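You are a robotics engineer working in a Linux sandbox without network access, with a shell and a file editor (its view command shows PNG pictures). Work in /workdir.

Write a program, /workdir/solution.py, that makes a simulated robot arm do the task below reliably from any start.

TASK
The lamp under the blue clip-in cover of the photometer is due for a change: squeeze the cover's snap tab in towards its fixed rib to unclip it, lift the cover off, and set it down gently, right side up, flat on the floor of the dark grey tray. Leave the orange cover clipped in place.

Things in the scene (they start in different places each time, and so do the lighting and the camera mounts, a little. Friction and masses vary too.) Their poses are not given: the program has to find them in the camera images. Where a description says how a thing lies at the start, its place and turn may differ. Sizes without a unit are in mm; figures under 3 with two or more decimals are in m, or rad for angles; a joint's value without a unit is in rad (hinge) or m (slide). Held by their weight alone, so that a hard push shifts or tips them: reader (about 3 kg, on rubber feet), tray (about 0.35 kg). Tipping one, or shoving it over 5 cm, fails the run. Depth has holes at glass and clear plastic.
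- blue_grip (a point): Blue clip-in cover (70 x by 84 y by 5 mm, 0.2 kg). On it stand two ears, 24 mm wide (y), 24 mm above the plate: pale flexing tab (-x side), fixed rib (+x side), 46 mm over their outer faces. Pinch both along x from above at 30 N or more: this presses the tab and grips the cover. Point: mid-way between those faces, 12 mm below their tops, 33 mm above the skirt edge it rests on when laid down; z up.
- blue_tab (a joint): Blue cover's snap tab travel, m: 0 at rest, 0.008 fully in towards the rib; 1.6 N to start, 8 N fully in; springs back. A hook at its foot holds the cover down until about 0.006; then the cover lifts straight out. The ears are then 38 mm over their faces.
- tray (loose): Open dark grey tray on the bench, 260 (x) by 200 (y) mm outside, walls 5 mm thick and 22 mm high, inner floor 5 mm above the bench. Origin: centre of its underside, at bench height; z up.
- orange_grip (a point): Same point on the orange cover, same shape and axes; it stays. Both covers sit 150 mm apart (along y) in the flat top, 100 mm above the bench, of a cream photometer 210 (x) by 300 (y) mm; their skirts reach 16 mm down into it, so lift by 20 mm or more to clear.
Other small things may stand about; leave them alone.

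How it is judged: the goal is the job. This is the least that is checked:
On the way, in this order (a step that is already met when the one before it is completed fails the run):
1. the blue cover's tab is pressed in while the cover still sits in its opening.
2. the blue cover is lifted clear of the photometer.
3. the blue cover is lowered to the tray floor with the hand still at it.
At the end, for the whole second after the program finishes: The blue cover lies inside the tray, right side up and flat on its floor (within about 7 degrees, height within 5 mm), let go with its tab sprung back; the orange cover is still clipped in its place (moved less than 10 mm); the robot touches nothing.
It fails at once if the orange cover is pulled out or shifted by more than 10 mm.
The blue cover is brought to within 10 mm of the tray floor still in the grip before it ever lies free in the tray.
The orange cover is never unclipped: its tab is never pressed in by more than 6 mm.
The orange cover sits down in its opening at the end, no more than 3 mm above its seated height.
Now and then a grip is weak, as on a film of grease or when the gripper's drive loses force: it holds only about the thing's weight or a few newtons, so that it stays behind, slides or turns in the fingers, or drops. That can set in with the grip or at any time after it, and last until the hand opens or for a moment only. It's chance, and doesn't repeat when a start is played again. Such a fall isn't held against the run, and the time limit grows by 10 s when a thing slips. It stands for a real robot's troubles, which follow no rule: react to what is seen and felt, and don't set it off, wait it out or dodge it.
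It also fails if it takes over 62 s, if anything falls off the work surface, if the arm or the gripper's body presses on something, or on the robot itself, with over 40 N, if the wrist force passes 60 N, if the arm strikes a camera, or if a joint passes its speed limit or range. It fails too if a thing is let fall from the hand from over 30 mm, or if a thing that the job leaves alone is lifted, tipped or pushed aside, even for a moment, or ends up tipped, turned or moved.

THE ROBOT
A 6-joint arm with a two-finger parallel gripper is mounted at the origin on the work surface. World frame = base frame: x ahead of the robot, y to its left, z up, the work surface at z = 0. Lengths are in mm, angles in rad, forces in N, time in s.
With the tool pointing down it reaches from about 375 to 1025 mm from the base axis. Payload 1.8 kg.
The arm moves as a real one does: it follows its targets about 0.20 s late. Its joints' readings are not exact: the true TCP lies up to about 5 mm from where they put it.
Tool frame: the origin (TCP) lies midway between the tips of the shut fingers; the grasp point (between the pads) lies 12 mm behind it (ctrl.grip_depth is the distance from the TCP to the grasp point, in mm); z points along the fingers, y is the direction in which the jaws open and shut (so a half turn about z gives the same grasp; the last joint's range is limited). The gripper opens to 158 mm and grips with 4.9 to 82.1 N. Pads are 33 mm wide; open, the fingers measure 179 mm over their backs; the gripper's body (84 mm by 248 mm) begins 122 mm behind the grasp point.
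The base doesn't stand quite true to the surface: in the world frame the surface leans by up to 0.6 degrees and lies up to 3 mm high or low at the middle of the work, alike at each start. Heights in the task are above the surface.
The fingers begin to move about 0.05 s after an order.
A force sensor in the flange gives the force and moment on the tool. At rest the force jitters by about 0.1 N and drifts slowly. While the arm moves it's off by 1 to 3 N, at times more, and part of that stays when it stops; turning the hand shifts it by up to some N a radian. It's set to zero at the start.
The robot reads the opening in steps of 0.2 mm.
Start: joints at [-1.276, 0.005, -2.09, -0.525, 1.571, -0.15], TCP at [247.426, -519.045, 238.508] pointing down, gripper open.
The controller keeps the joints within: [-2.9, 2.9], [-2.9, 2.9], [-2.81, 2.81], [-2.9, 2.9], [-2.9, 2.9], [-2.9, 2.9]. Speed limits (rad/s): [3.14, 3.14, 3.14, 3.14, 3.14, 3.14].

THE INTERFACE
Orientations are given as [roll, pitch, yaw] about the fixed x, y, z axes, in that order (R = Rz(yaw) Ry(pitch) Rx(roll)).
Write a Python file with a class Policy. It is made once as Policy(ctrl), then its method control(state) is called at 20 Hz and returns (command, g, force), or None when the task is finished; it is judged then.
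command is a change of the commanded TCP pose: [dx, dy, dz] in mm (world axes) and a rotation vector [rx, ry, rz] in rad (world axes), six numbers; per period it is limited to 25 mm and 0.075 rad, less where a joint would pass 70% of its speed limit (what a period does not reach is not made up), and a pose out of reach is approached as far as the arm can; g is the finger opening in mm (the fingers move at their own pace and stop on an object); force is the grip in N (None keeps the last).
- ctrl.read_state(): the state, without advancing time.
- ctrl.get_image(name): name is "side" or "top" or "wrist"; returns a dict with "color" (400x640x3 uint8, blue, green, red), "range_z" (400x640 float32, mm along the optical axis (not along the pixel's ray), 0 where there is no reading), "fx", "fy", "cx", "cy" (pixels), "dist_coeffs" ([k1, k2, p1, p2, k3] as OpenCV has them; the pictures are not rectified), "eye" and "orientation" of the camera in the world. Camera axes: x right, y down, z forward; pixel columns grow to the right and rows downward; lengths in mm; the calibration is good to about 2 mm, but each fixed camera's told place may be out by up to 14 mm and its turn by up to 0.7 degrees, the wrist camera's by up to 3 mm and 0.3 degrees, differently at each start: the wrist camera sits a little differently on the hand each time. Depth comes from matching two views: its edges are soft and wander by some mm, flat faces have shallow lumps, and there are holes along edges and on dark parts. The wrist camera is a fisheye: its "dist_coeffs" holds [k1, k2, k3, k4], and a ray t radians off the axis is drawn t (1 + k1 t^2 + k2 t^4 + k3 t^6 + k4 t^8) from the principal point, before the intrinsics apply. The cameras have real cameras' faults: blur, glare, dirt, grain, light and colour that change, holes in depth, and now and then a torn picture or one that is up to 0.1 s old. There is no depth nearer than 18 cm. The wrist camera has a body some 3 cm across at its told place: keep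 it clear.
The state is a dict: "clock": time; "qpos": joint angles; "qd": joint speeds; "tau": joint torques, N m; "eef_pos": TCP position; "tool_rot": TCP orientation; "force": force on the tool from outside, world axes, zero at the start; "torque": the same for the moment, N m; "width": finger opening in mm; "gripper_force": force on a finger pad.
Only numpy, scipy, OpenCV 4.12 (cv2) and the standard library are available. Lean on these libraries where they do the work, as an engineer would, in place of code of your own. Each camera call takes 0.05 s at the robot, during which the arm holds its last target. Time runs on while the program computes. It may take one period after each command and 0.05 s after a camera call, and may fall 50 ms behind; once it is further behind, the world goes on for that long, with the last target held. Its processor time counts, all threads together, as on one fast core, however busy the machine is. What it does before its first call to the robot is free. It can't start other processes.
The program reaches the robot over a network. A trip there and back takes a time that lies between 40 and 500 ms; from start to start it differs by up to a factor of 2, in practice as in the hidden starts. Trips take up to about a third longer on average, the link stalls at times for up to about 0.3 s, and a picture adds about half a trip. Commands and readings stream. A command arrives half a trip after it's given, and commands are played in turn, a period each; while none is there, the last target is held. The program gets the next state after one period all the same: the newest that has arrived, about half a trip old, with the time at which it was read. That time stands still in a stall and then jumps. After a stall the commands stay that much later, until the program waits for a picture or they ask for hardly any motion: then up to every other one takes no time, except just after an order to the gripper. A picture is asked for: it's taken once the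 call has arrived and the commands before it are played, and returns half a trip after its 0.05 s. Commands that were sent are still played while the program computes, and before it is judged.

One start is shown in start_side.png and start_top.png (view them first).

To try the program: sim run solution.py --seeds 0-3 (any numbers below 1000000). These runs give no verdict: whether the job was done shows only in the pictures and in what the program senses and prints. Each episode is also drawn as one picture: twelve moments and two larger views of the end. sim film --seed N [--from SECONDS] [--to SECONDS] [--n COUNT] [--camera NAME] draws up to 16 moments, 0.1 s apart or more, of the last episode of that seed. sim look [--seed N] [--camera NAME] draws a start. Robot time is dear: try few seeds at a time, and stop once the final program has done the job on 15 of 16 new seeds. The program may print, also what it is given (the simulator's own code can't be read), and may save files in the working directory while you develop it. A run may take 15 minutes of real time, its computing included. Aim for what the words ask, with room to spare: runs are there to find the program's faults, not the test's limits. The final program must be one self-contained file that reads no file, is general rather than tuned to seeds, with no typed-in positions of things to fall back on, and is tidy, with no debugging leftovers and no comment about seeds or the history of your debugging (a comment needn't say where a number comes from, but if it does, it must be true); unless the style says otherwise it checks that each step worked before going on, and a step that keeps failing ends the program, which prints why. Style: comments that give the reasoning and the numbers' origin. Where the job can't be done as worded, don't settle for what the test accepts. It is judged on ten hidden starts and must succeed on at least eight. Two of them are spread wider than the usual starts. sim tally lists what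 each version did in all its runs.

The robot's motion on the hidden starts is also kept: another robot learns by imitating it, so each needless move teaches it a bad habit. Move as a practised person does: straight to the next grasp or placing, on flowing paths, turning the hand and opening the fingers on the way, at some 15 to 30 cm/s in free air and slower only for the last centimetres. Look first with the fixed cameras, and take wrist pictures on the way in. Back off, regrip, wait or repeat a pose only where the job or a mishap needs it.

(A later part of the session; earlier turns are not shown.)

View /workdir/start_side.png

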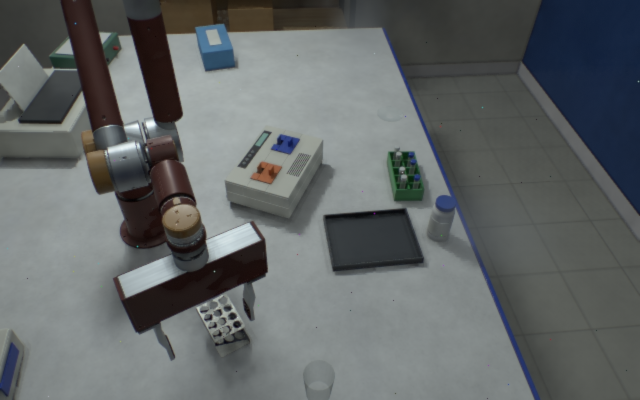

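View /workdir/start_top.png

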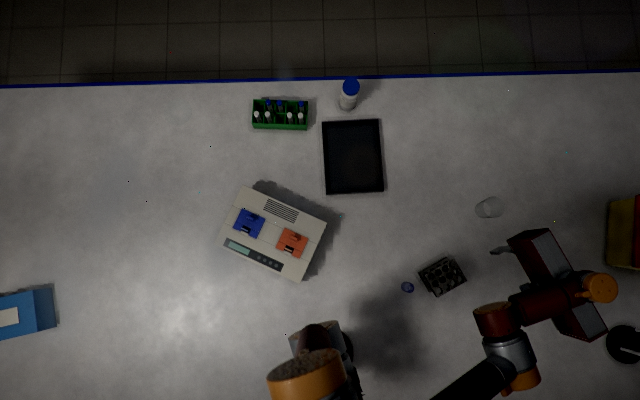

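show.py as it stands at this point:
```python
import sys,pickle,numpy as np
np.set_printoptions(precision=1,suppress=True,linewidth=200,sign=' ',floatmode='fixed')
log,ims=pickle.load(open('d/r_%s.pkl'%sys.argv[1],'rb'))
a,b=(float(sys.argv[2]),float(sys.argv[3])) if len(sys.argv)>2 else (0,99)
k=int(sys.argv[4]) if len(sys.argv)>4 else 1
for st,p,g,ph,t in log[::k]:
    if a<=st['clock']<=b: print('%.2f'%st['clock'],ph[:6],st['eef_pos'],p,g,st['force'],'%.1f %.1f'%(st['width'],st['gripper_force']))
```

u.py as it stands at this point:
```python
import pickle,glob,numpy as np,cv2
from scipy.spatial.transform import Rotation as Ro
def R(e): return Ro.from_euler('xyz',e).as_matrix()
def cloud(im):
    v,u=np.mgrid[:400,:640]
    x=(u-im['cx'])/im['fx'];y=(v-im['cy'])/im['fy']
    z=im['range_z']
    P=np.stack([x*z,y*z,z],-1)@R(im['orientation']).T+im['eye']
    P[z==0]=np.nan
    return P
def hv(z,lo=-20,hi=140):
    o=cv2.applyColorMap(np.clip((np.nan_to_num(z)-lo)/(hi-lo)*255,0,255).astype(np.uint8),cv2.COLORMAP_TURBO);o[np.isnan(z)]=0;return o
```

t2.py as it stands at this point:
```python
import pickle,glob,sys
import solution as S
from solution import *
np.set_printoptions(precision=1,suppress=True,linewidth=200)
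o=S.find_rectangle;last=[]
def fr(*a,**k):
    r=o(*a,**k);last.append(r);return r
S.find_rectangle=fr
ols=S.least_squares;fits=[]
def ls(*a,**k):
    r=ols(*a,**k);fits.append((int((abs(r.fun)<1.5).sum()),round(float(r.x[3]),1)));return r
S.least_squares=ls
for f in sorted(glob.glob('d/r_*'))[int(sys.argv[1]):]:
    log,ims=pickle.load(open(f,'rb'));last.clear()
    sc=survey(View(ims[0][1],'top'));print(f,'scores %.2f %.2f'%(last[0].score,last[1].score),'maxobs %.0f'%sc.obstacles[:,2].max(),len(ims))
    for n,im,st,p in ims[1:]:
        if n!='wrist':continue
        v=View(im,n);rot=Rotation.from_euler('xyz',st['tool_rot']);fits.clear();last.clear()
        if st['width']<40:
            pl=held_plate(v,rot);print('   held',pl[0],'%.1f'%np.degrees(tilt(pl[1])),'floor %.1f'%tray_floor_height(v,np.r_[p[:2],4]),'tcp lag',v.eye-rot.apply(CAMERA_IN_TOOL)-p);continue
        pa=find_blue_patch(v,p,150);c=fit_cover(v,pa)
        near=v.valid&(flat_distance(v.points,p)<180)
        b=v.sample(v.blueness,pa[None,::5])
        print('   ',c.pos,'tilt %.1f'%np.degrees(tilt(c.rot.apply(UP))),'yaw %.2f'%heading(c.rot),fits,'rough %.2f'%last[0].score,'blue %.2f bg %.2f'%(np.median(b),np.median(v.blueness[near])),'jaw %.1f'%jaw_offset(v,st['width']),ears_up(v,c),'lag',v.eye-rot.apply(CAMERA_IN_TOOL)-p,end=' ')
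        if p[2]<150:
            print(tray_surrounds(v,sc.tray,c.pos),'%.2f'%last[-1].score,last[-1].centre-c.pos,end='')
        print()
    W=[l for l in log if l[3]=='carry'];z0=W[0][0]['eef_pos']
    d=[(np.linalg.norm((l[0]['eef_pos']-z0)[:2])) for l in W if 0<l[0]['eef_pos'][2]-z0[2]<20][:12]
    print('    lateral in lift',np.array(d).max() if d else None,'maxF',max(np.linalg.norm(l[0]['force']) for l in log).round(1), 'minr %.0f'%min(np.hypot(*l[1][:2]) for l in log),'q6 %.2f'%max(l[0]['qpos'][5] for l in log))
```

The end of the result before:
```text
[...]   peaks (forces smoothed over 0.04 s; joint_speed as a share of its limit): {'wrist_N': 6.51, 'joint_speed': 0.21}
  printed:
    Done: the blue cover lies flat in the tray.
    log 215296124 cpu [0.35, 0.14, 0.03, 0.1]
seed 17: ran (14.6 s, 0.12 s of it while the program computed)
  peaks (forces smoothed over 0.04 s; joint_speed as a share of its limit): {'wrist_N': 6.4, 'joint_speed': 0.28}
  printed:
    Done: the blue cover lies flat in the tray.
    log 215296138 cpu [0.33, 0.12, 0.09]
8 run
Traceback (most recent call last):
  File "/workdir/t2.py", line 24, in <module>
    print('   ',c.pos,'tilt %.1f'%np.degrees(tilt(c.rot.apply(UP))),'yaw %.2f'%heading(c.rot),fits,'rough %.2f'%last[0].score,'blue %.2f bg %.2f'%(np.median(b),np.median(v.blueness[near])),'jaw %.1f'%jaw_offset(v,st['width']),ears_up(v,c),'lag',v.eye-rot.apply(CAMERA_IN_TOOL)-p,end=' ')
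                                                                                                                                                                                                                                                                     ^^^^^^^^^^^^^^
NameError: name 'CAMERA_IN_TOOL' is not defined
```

```bash
cd /workdir; sed -i 's/CAMERA_IN_TOOL/CAMERA_PLACE/g' t2.py; OMP_NUM_THREADS=1 python3 t2.py 14; python3 show.py 215277701 2.5 11 2
python3 - <<'E'
import cv2,glob,numpy as np
fs=sorted(glob.glob('/workdir/pics/film_26_*'));print(fs)
I=[cv2.resize(cv2.imread(f)[675:],None,fx=.75,fy=.75,interpolation=cv2.INTER_AREA) for f in fs]
cv2.imwrite('/workdir/m.png',np.vstack([np.hstack(I[k:k+2]) for k in range(0,8,2)]))
E
```

View /workdir/m.png

```text
d/r_215277701.pkl scores 0.75 0.47 maxobs 148 4
    [444.9  38.8 103.9] tilt 0.5 yaw -0.29 [(659, -1.0)] rough 0.81 blue 0.73 bg -0.05 jaw 1.5 True lag [ 0.8 -2.3  4.6] 
   held [ -5.5 -11.1  -6.1] 0.6 floor 1.0 tcp lag [1.7 4.6 3.9]
    [ 372.5 -233.6   22.6] tilt 0.7 yaw -0.28 [(612, 0.6)] rough 0.83 blue 0.71 bg 0.03 jaw 2.1 True lag [-2.4  1.9 -6.7] True 0.97 [ 5.5 -0.4 -0.6]
    lateral in lift 272.96615806089477 maxF 8.7 minr 421 q6 1.76
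d/r_215277771.pkl scores 0.84 1.59 maxobs 195 4
    [517.5  74.1 102.2] tilt 0.5 yaw -0.10 [(600, -0.7)] rough 0.80 blue 0.71 bg -0.07 jaw -1.2 True lag [-3.8 -3.8  4. ] 
   held [ -0.1 -12.4  -5.2] 0.9 floor -1.1 tcp lag [2.4 0.6 9.3]
    [ 475.5 -296.9   20.2] tilt 0.7 yaw -0.10 [(608, 0.8)] rough 0.81 blue 0.69 bg 0.05 jaw -1.5 True lag [-1.4  0.9 -5.2] True 1.00 [2.5 0.9 1.8]
    lateral in lift 2.1399702264329754 maxF 6.0 minr 440 q6 1.65
d/r_215277791.pkl scores 0.78 1.55 maxobs 150 4
    [ 434.2 -189.1  102.2] tilt 0.4 yaw 0.01 [(574, -0.4)] rough 0.85 blue 0.69 bg -0.06 jaw 2.3 True lag [-1.  -3.3  4.1] 
   held [ -2.9 -11.4  -5.1] 0.9 floor 3.9 tcp lag [ 2.2 -1.6  7.5]
    [584.2 101.8  24.9] tilt 0.3 yaw 0.01 [(586, 0.9)] rough 0.83 blue 0.55 bg 0.03 jaw 2.4 True lag [-1.3 -0.1 -4.7] True 1.00 [-2.2  4.2 -2.9]
    lateral in lift 1.9449806725052354 maxF 9.2 minr 478 q6 1.59
d/r_215277939.pkl scores 0.82 1.27 maxobs 166 4
    [ 562.2 -152.7  104.1] tilt 0.6 yaw -0.34 [(691, -0.7)] rough 0.80 blue 0.91 bg -0.04 jaw 0.1 True lag [-3.  -1.1  2.9] 
   held [ -5.  -11.2  -5.3] 0.6 floor 5.0 tcp lag [ 1.9 -2.1  8. ]
    [437.1 139.6  26.3] tilt 0.5 yaw -0.35 [(668, 1.2)] rough 0.81 blue 0.81 bg 0.09 jaw 0.5 True lag [-2.9 -0.5 -6.4] True 1.04 [-11.1  -7.6  -4.3]
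    lateral in lift 4.996076833229017 maxF 7.7 minr 456 q6 2.04
d/r_215295304.pkl scores 0.83 1.77 maxobs 183 4
    [ 617.5 -151.8  103.2] tilt 0.7 yaw 0.42 [(706, -0.7)] rough 0.83 blue 0.88 bg -0.11 jaw 1.3 True lag [-3.  -1.7  1.6] 
   held [  3.5 -11.8  -5.5] 0.6 floor 4.7 tcp lag [-0.8  0.8  8.2]
    [482.6 262.9  25.9] tilt 0.6 yaw 0.42 [(679, 1.2)] rough 0.80 blue 0.80 bg 0.02 jaw 1.4 True lag [-1.6 -0.3 -5.2] True 1.18 [ 3.4  3.1 -3.9]
    lateral in lift 433.5110672577101 maxF 8.9 minr 540 q6 1.49
d/r_215295834.pkl scores 0.80 1.07 maxobs 151 4
    [454.3 112.7 105.7] tilt 0.7 yaw -0.55 [(719, -0.8)] rough 0.79 blue 0.66 bg 0.02 jaw -2.1 True lag [-0.5 -2.1  5. ] 
   held [ -5.5 -12.4  -5.4] 1.0 floor 2.4 tcp lag [ 2.7 -2.3  8.4]
    [ 482.5 -276.2   23.9] tilt 0.8 yaw -0.57 [(652, 0.6)] rough 0.79 blue 0.76 bg 0.07 jaw -1.8 True lag [-2.3  1.3 -7.1] True 0.68 [ 3.5 -7.8 -1.9]
    lateral in lift 2.2190335468381144 maxF 10.4 minr 427 q6 2.23
d/r_215296124.pkl scores 0.81 1.65 maxobs 145 4
    [432.6 -30.6 103.5] tilt 0.6 yaw 0.36 [(697, -0.5)] rough 0.84 blue 0.77 bg -0.02 jaw 0.3 True lag [-0.2 -4.3  5.8] 
   held [  3.6 -11.4  -5.3] 0.4 floor 5.3 tcp lag [-3.  -0.3  4.7]
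    [635.1 301.3  26.3] tilt 0.4 yaw 0.37 [(680, 1.1)] rough 0.80 blue 0.75 bg 0.10 jaw 0.5 True lag [-0.3 -0.2 -3.9] True 0.87 [-5.1  4.7 -4.3]
    lateral in lift 2.239847635458243 maxF 6.7 minr 413 q6 1.53
d/r_215296138.pkl scores 0.83 1.87 maxobs 144 4
    [562.6 282.7 106.9] tilt 0.4 yaw 0.02 [(579, -0.6)] rough 0.81 blue 0.58 bg -0.28 jaw 0.4 True lag [-3.6 -4.5  3.8] 
   held [ -0.6 -12.8  -5.1] 1.2 floor 3.4 tcp lag [ 4.5 -1.2  9.2]
    [ 429.9 -154.2   24.6] tilt 0.5 yaw 0.02 [(572, 0.9)] rough 0.82 blue 0.58 bg -0.21 jaw 1.1 True lag [-2.9  1.5 -8.2] True 1.24 [ 4.1 -7.8 -2.6]
    lateral in lift 1.8923087387171453 maxF 8.4 minr 414 q6 1.95
2.55 find_c [ 410.3 -127.0  223.2] [428.7 -23.4 215.9] 100.0 [-1.0 -0.7  1.4] 100.0 0.0
2.65 find_c [ 416.2 -101.0  221.7] [ 431.1    0.0  212.6] 100.0 [-0.3  0.0  0.1] 100.0 0.0
2.74 find_c [421.2 -77.1 221.3] [ 432.9   17.6  206.8] 100.0 [-1.1  0.1 -0.2] 100.0 0.0
2.85 find_c [426.7 -49.1 221.5] [ 434.0   28.0  198.9] 100.0 [-1.0  0.3  1.5] 100.0 0.0
2.95 find_c [430.0 -24.1 219.5] [ 434.3   31.0  191.7] 100.0 [-1.5  1.0  1.3] 100.0 0.0
3.05 find_c [432.5  -2.7 215.7] [ 434.3   31.3  189.0] 100.0 [-1.0  0.9  0.9] 100.0 0.0
3.15 find_c [ 434.0   13.4  209.8] [ 434.3   31.3  189.0] 100.0 [-1.3  1.8  0.8] 100.0 0.0
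3.25 reach_ [ 434.5   23.2  202.6] [ 434.6   31.4  188.4] 64.0 [-1.2  0.8 -0.2] 100.0 0.0
3.61 reach_ [ 434.6   30.6  190.3] [ 436.6   32.3  183.8] 64.0 [-1.4 -0.3  0.6] 100.0 0.0
3.72 reach_ [ 434.5   30.9  189.6] [ 440.5   33.9  174.4] 64.0 [-1.5  0.5  0.1] 99.6 0.0
3.72 reach_ [ 434.5   30.9  189.6] [ 444.9   35.8  161.1] 64.0 [-1.5  0.5  0.1] 99.6 0.0
3.72 reach_ [ 434.5   30.9  189.6] [ 447.7   37.1  146.9] 64.0 [-1.5  0.5  0.1] 99.6 0.0
4.00 reach_ [ 435.7   31.9  184.9] [ 448.3   37.5  133.5] 64.0 [-1.0  0.8  0.5] 64.3 0.0
4.12 reach_ [ 437.4   32.2  183.7] [ 448.3   37.6  124.8] 64.0 [-2.2  0.2  1.4] 64.1 0.0
4.22 reach_ [ 440.1   32.7  179.2] [ 448.3   37.6  119.4] 64.0 [-2.0  0.6  1.8] 63.9 0.0
4.33 reach_ [ 443.2   34.3  168.1] [ 448.3   37.7  114.1] 64.0 [-1.5 -0.6 -0.2] 63.9 0.0
4.42 reach_ [ 446.1   35.6  155.7] [ 448.3   37.7  109.5] 64.0 [-0.6  0.5  0.2] 63.9 0.0
4.52 reach_ [ 447.3   36.3  143.6] [ 448.3   37.7  108.9] 64.0 [-1.1  1.0 -0.4] 63.9 0.0
4.62 reach_ [ 447.6   36.8  131.8] [ 448.3   37.7  108.9] 64.0 [-2.1  0.7  0.5] 63.9 0.0
4.72 reach_ [ 448.2   37.0  124.8] [ 448.3   37.7  108.9] 64.0 [-1.1  0.5  0.3] 63.9 0.0
4.83 reach_ [ 448.6   37.3  118.3] [ 448.3   37.7  108.9] 64.0 [-1.4  1.0  0.2] 63.9 0.0
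4.92 pinch [ 448.3   37.4  113.3] [ 448.3   37.7  108.9] 20.0 [-1.5  0.7 -0.0] 63.9 0.0
5.02 pinch [ 448.2   37.6  110.9] [ 448.3   37.7  108.9] 20.0 [-1.7 -0.1  0.0] 63.9 0.0
5.12 pinch [ 448.6   37.6  110.0] [ 448.3   37.7  108.9] 20.0 [-1.7  0.7  0.7] 62.8 0.0
5.22 pinch [ 448.4   37.9  109.5] [ 448.3   37.7  108.9] 20.0 [-5.4  0.6  4.3] 43.2 2.1
5.33 carry [ 449.3   37.6  109.9] [ 448.3   37.7  111.6] 20.0 [-1.6  0.4  3.1] 37.2 40.0
5.42 carry [ 449.3   37.6  109.9] [ 448.3   37.7  117.0] 20.0 [-2.5  0.3  4.0] 37.2 40.0
5.53 carry [ 449.3   37.6  109.9] [ 448.3   37.7  122.5] 20.0 [-2.4  0.3  4.1] 37.2 40.0
5.61 carry [ 449.3   37.6  109.9] [ 448.3   37.7  127.9] 20.0 [-1.7  0.2  3.3] 37.2 40.0
5.72 carry [ 447.4   37.4  111.3] [ 448.3   37.7  135.2] 20.0 [ 3.5 -1.4 -2.3] 37.2 40.0
5.82 carry [ 447.2   37.2  115.7] [ 448.3   37.7  147.8] 20.0 [ 4.4 -2.2 -3.0] 37.2 40.0
5.92 carry [ 447.1   37.2  121.0] [ 447.4   34.7  165.1] 20.0 [ 5.0 -1.0 -2.8] 37.2 40.0
6.02 carry [ 446.7   37.3  126.2] [ 442.3   16.4  176.2] 20.0 [ 1.0 -1.4  1.0] 37.2 40.0
6.12 carry [ 442.4   38.6  131.5] [436.2  -5.3 179.5] 20.0 [-2.7  0.6 -3.0] 37.2 40.0
6.22 carry [ 442.9   38.8  144.5] [430.0 -27.2 180.0] 20.0 [-0.7  2.3 -1.1] 37.2 40.0
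6.30 carry [ 442.6   33.5  156.5] [423.8 -49.2 180.0] 20.0 [-0.6  1.2 -1.1] 37.2 40.0
6.42 carry [ 438.5   17.2  167.7] [417.6 -71.1 180.0] 20.0 [-0.9  2.2 -1.1] 37.2 40.0
6.52 carry [434.6  -1.6 173.5] [411.5 -93.0 180.0] 20.0 [-1.7  1.6 -1.7] 37.2 40.0
6.62 carry [431.7 -22.8 178.1] [ 405.3 -115.0  180.0] 20.0 [-1.0  2.1 -0.0] 37.2 40.0
6.72 carry [424.5 -45.6 178.2] [ 399.1 -136.9  180.0] 20.0 [-0.5  1.6 -1.6] 37.2 40.0
6.81 carry [419.7 -63.6 178.5] [ 392.9 -158.9  179.9] 20.0 [-0.1  2.4 -2.2] 37.2 40.0
6.90 carry [414.4 -83.6 178.7] [ 386.8 -180.7  177.8] 20.0 [-0.5  0.2 -0.6] 37.2 40.0
7.01 carry [ 408.0 -107.3  178.7] [ 380.9 -201.5  170.8] 20.0 [-1.7  0.6 -0.5] 37.2 40.0
7.10 carry [ 402.2 -127.3  178.7] [ 376.1 -218.8  157.1] 20.0 [-2.1 -0.1 -0.9] 37.2 40.0
7.22 carry [ 393.1 -153.2  177.4] [ 373.1 -229.3  137.2] 20.0 [-1.3  0.7 -0.8] 37.2 40.0
7.32 carry [ 387.0 -172.2  173.5] [ 372.1 -232.8  114.8] 20.0 [-2.9  0.2 -1.8] 37.2 40.0
7.42 carry [ 384.3 -195.8  167.7] [ 372.1 -232.9   92.1] 20.0 [-2.0 -1.0  0.6] 37.2 40.0
7.52 carry [ 380.4 -210.1  154.7] [ 372.1 -232.9   73.2] 20.0 [-3.1  0.1 -0.6] 37.2 40.0
7.62 carry [ 377.4 -220.7  134.3] [ 372.1 -232.9   59.7] 20.0 [-2.5 -0.3 -0.0] 37.2 40.0
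7.72 carry [ 376.2 -225.3  115.0] [ 372.1 -232.9   51.6] 20.0 [-1.5  0.8 -0.6] 37.2 40.0
7.83 carry [ 375.1 -227.4   92.5] [ 372.1 -232.9   48.9] 20.0 [-0.5  0.3 -1.3] 37.2 40.0
7.92 set_do [ 374.6 -228.0   75.2] [ 372.1 -232.9   48.9] 20.0 [-2.2  0.6 -1.5] 37.2 40.0
8.01 set_do [ 374.2 -228.1   64.2] [ 372.1 -232.9   48.3] 20.0 [-1.9  0.6 -1.9] 37.2 40.0
8.39 set_do [ 373.4 -231.8   50.1] [ 372.1 -232.9   44.1] 20.0 [-2.0  0.1 -0.9] 37.2 40.0
8.49 set_do [ 372.9 -232.4   49.7] [ 372.1 -232.9   39.1] 20.0 [-1.2  0.7 -1.2] 37.2 40.0
8.60 set_do [ 372.8 -233.0   48.9] [ 372.1 -232.9   34.1] 20.0 [-1.6  0.5 -1.1] 37.2 40.0
8.70 set_do [ 372.7 -233.3   46.7] [ 372.1 -232.9   29.1] 20.0 [-1.4  0.7 -0.5] 37.2 40.0
8.80 set_do [ 372.3 -233.2   42.7] [ 372.1 -232.9   26.9] 20.0 [-1.3  0.6 -0.4] 37.2 40.0
8.89 set_do [ 372.1 -233.1   38.5] [ 372.1 -232.9   26.9] 20.0 [-1.6  0.5 -0.3] 37.2 40.0
9.00 set_do [ 372.1 -233.1   33.4] [ 372.1 -232.9   26.9] 20.0 [-1.0  0.3 -0.8] 37.2 40.0
9.09 set_do [ 371.8 -232.8   29.8] [ 372.1 -232.9   26.9] 20.0 [-1.7  0.5 -1.0] 37.2 40.0
9.19 let_go [ 372.3 -233.2   28.4] [ 372.1 -232.9   26.9] 64.0 [-2.4  0.7  4.7] 37.2 40.0
9.29 let_go [ 373.1 -233.7   28.3] [ 372.1 -232.9   26.9] 64.0 [-2.7  2.0  7.2] 37.2 40.0
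9.40 let_go [ 373.5 -234.0   28.3] [ 372.1 -232.9   26.9] 64.0 [-2.5  2.3  7.9] 37.2 40.0
9.49 let_go [ 372.2 -233.7   27.3] [ 372.1 -232.9   27.5] 64.0 [-2.0  0.7 -0.7] 53.6 0.0
9.59 let_go [ 372.0 -233.4   27.1] [ 372.1 -232.9   32.5] 64.0 [-1.7  0.3  0.2] 62.8 0.0
9.70 let_go [ 372.0 -233.3   27.0] [ 372.1 -232.9   42.4] 64.0 [-1.4  0.7  0.6] 63.9 0.0
9.79 let_go [ 372.1 -233.3   27.0] [ 372.1 -232.9   57.4] 64.0 [-1.3  1.0  1.1] 63.9 0.0
9.90 let_go [ 371.3 -232.9   28.2] [ 372.1 -232.9   77.0] 64.0 [-2.6 -0.3  0.2] 63.9 0.0
10.00 let_go [ 369.6 -231.3   33.3] [ 372.1 -232.9   94.4] 64.0 [-1.8  1.0 -1.3] 63.9 0.0
10.10 let_go [ 368.2 -229.7   42.8] [ 372.1 -232.9  106.9] 64.0 [-0.8  2.0 -0.6] 63.9 0.0
10.20 let_go [ 368.7 -230.1   57.7] [ 372.1 -232.9  114.4] 64.0 [-0.8  0.2 -0.6] 63.9 0.0
10.30 let_go [ 369.5 -230.8   74.7] [ 372.1 -232.9  116.9] 64.0 [-1.0 -0.2  0.3] 63.9 0.0
10.40 check_ [ 369.8 -231.1   89.8] [ 372.1 -232.9  116.9] 64.0 [-1.1  0.2  0.5] 63.9 0.0
10.49  [ 369.8 -231.1  100.5] [ 372.1 -232.9  116.9] 64.0 [-1.0  0.9  0.6] 63.9 0.0
[]
Traceback (most recent call last):
  File "<stdin>", line 4, in <module>
ValueError: need at least one array to concatenate
```

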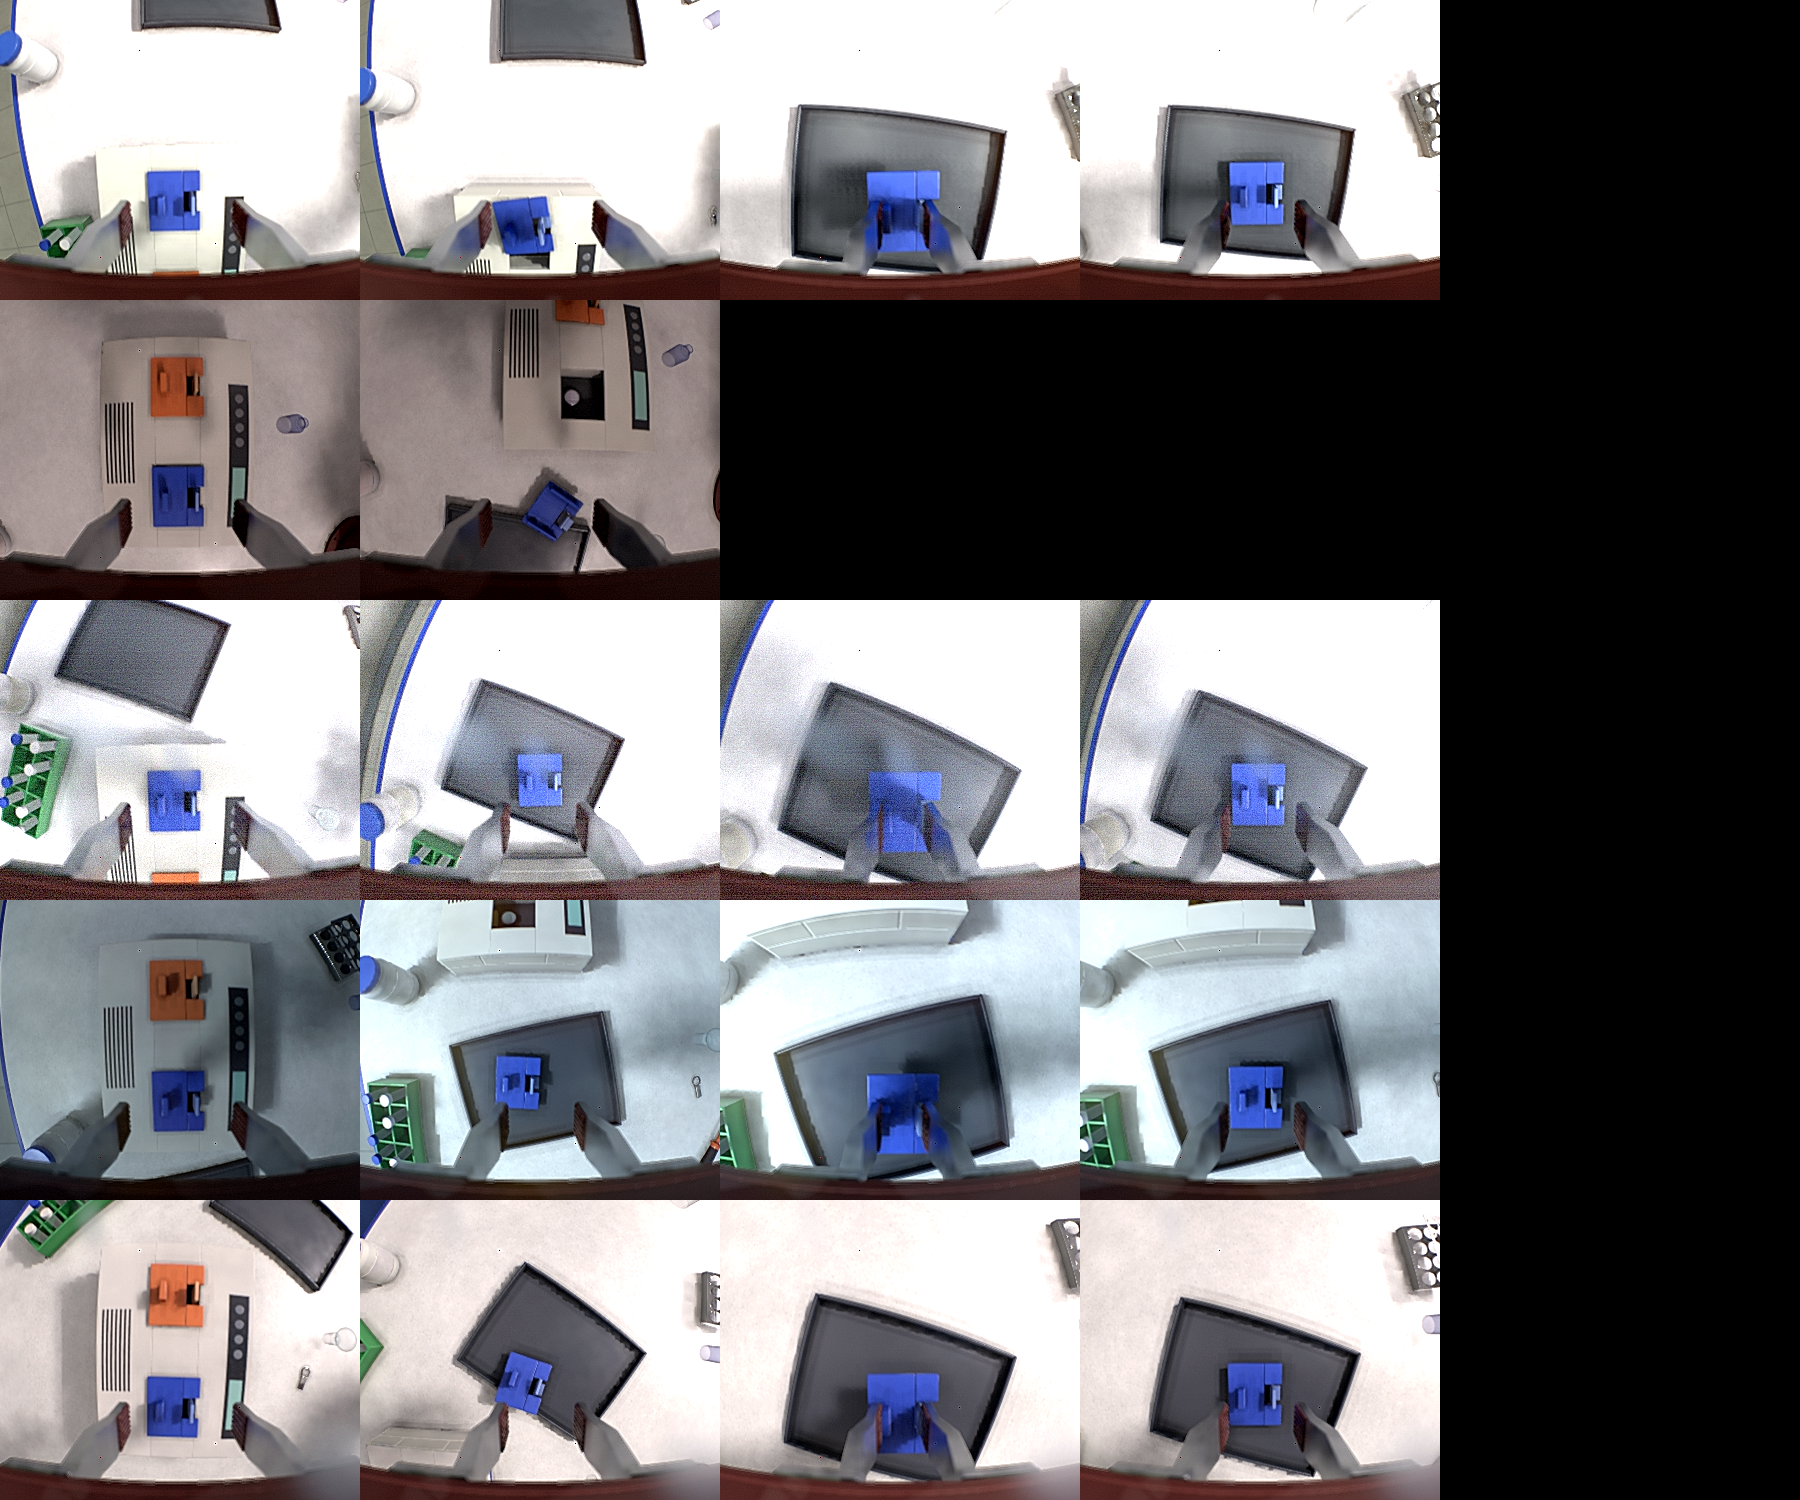

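```bash
cd /workdir; python3 - <<'E'
import cv2,glob,numpy as np,pickle,os
fs=sorted(glob.glob('/workdir/pics/film_*'),key=os.path.getmtime)[-8:];print(fs)
I=[cv2.resize(cv2.imread(f)[675:],None,fx=.75,fy=.75,interpolation=cv2.INTER_AREA) for f in fs]
cv2.imwrite('/workdir/m.png',np.vstack([np.hstack(I[k:k+2]) for k in range(0,8,2)]))
from u import *
log,ims=pickle.load(open('d/r_215277701.pkl','rb'))
cv2.imwrite('m2.png',cv2.resize(np.hstack([ims[0][1]['color'],hv(cloud(ims[0][1])[...,2])]),None,fx=1.4,fy=1.4))
E
```

View /workdir/m.png

View /workdir/m2.png

```text
['/workdir/pics/film_33_10.png', '/workdir/pics/film_33_11.png', '/workdir/pics/film_33_12.png', '/workdir/pics/film_33_13.png', '/workdir/pics/film_33_14.png', '/workdir/pics/film_33_15.png', '/workdir/pics/film_33_16.png', '/workdir/pics/film_33_17.png']
```

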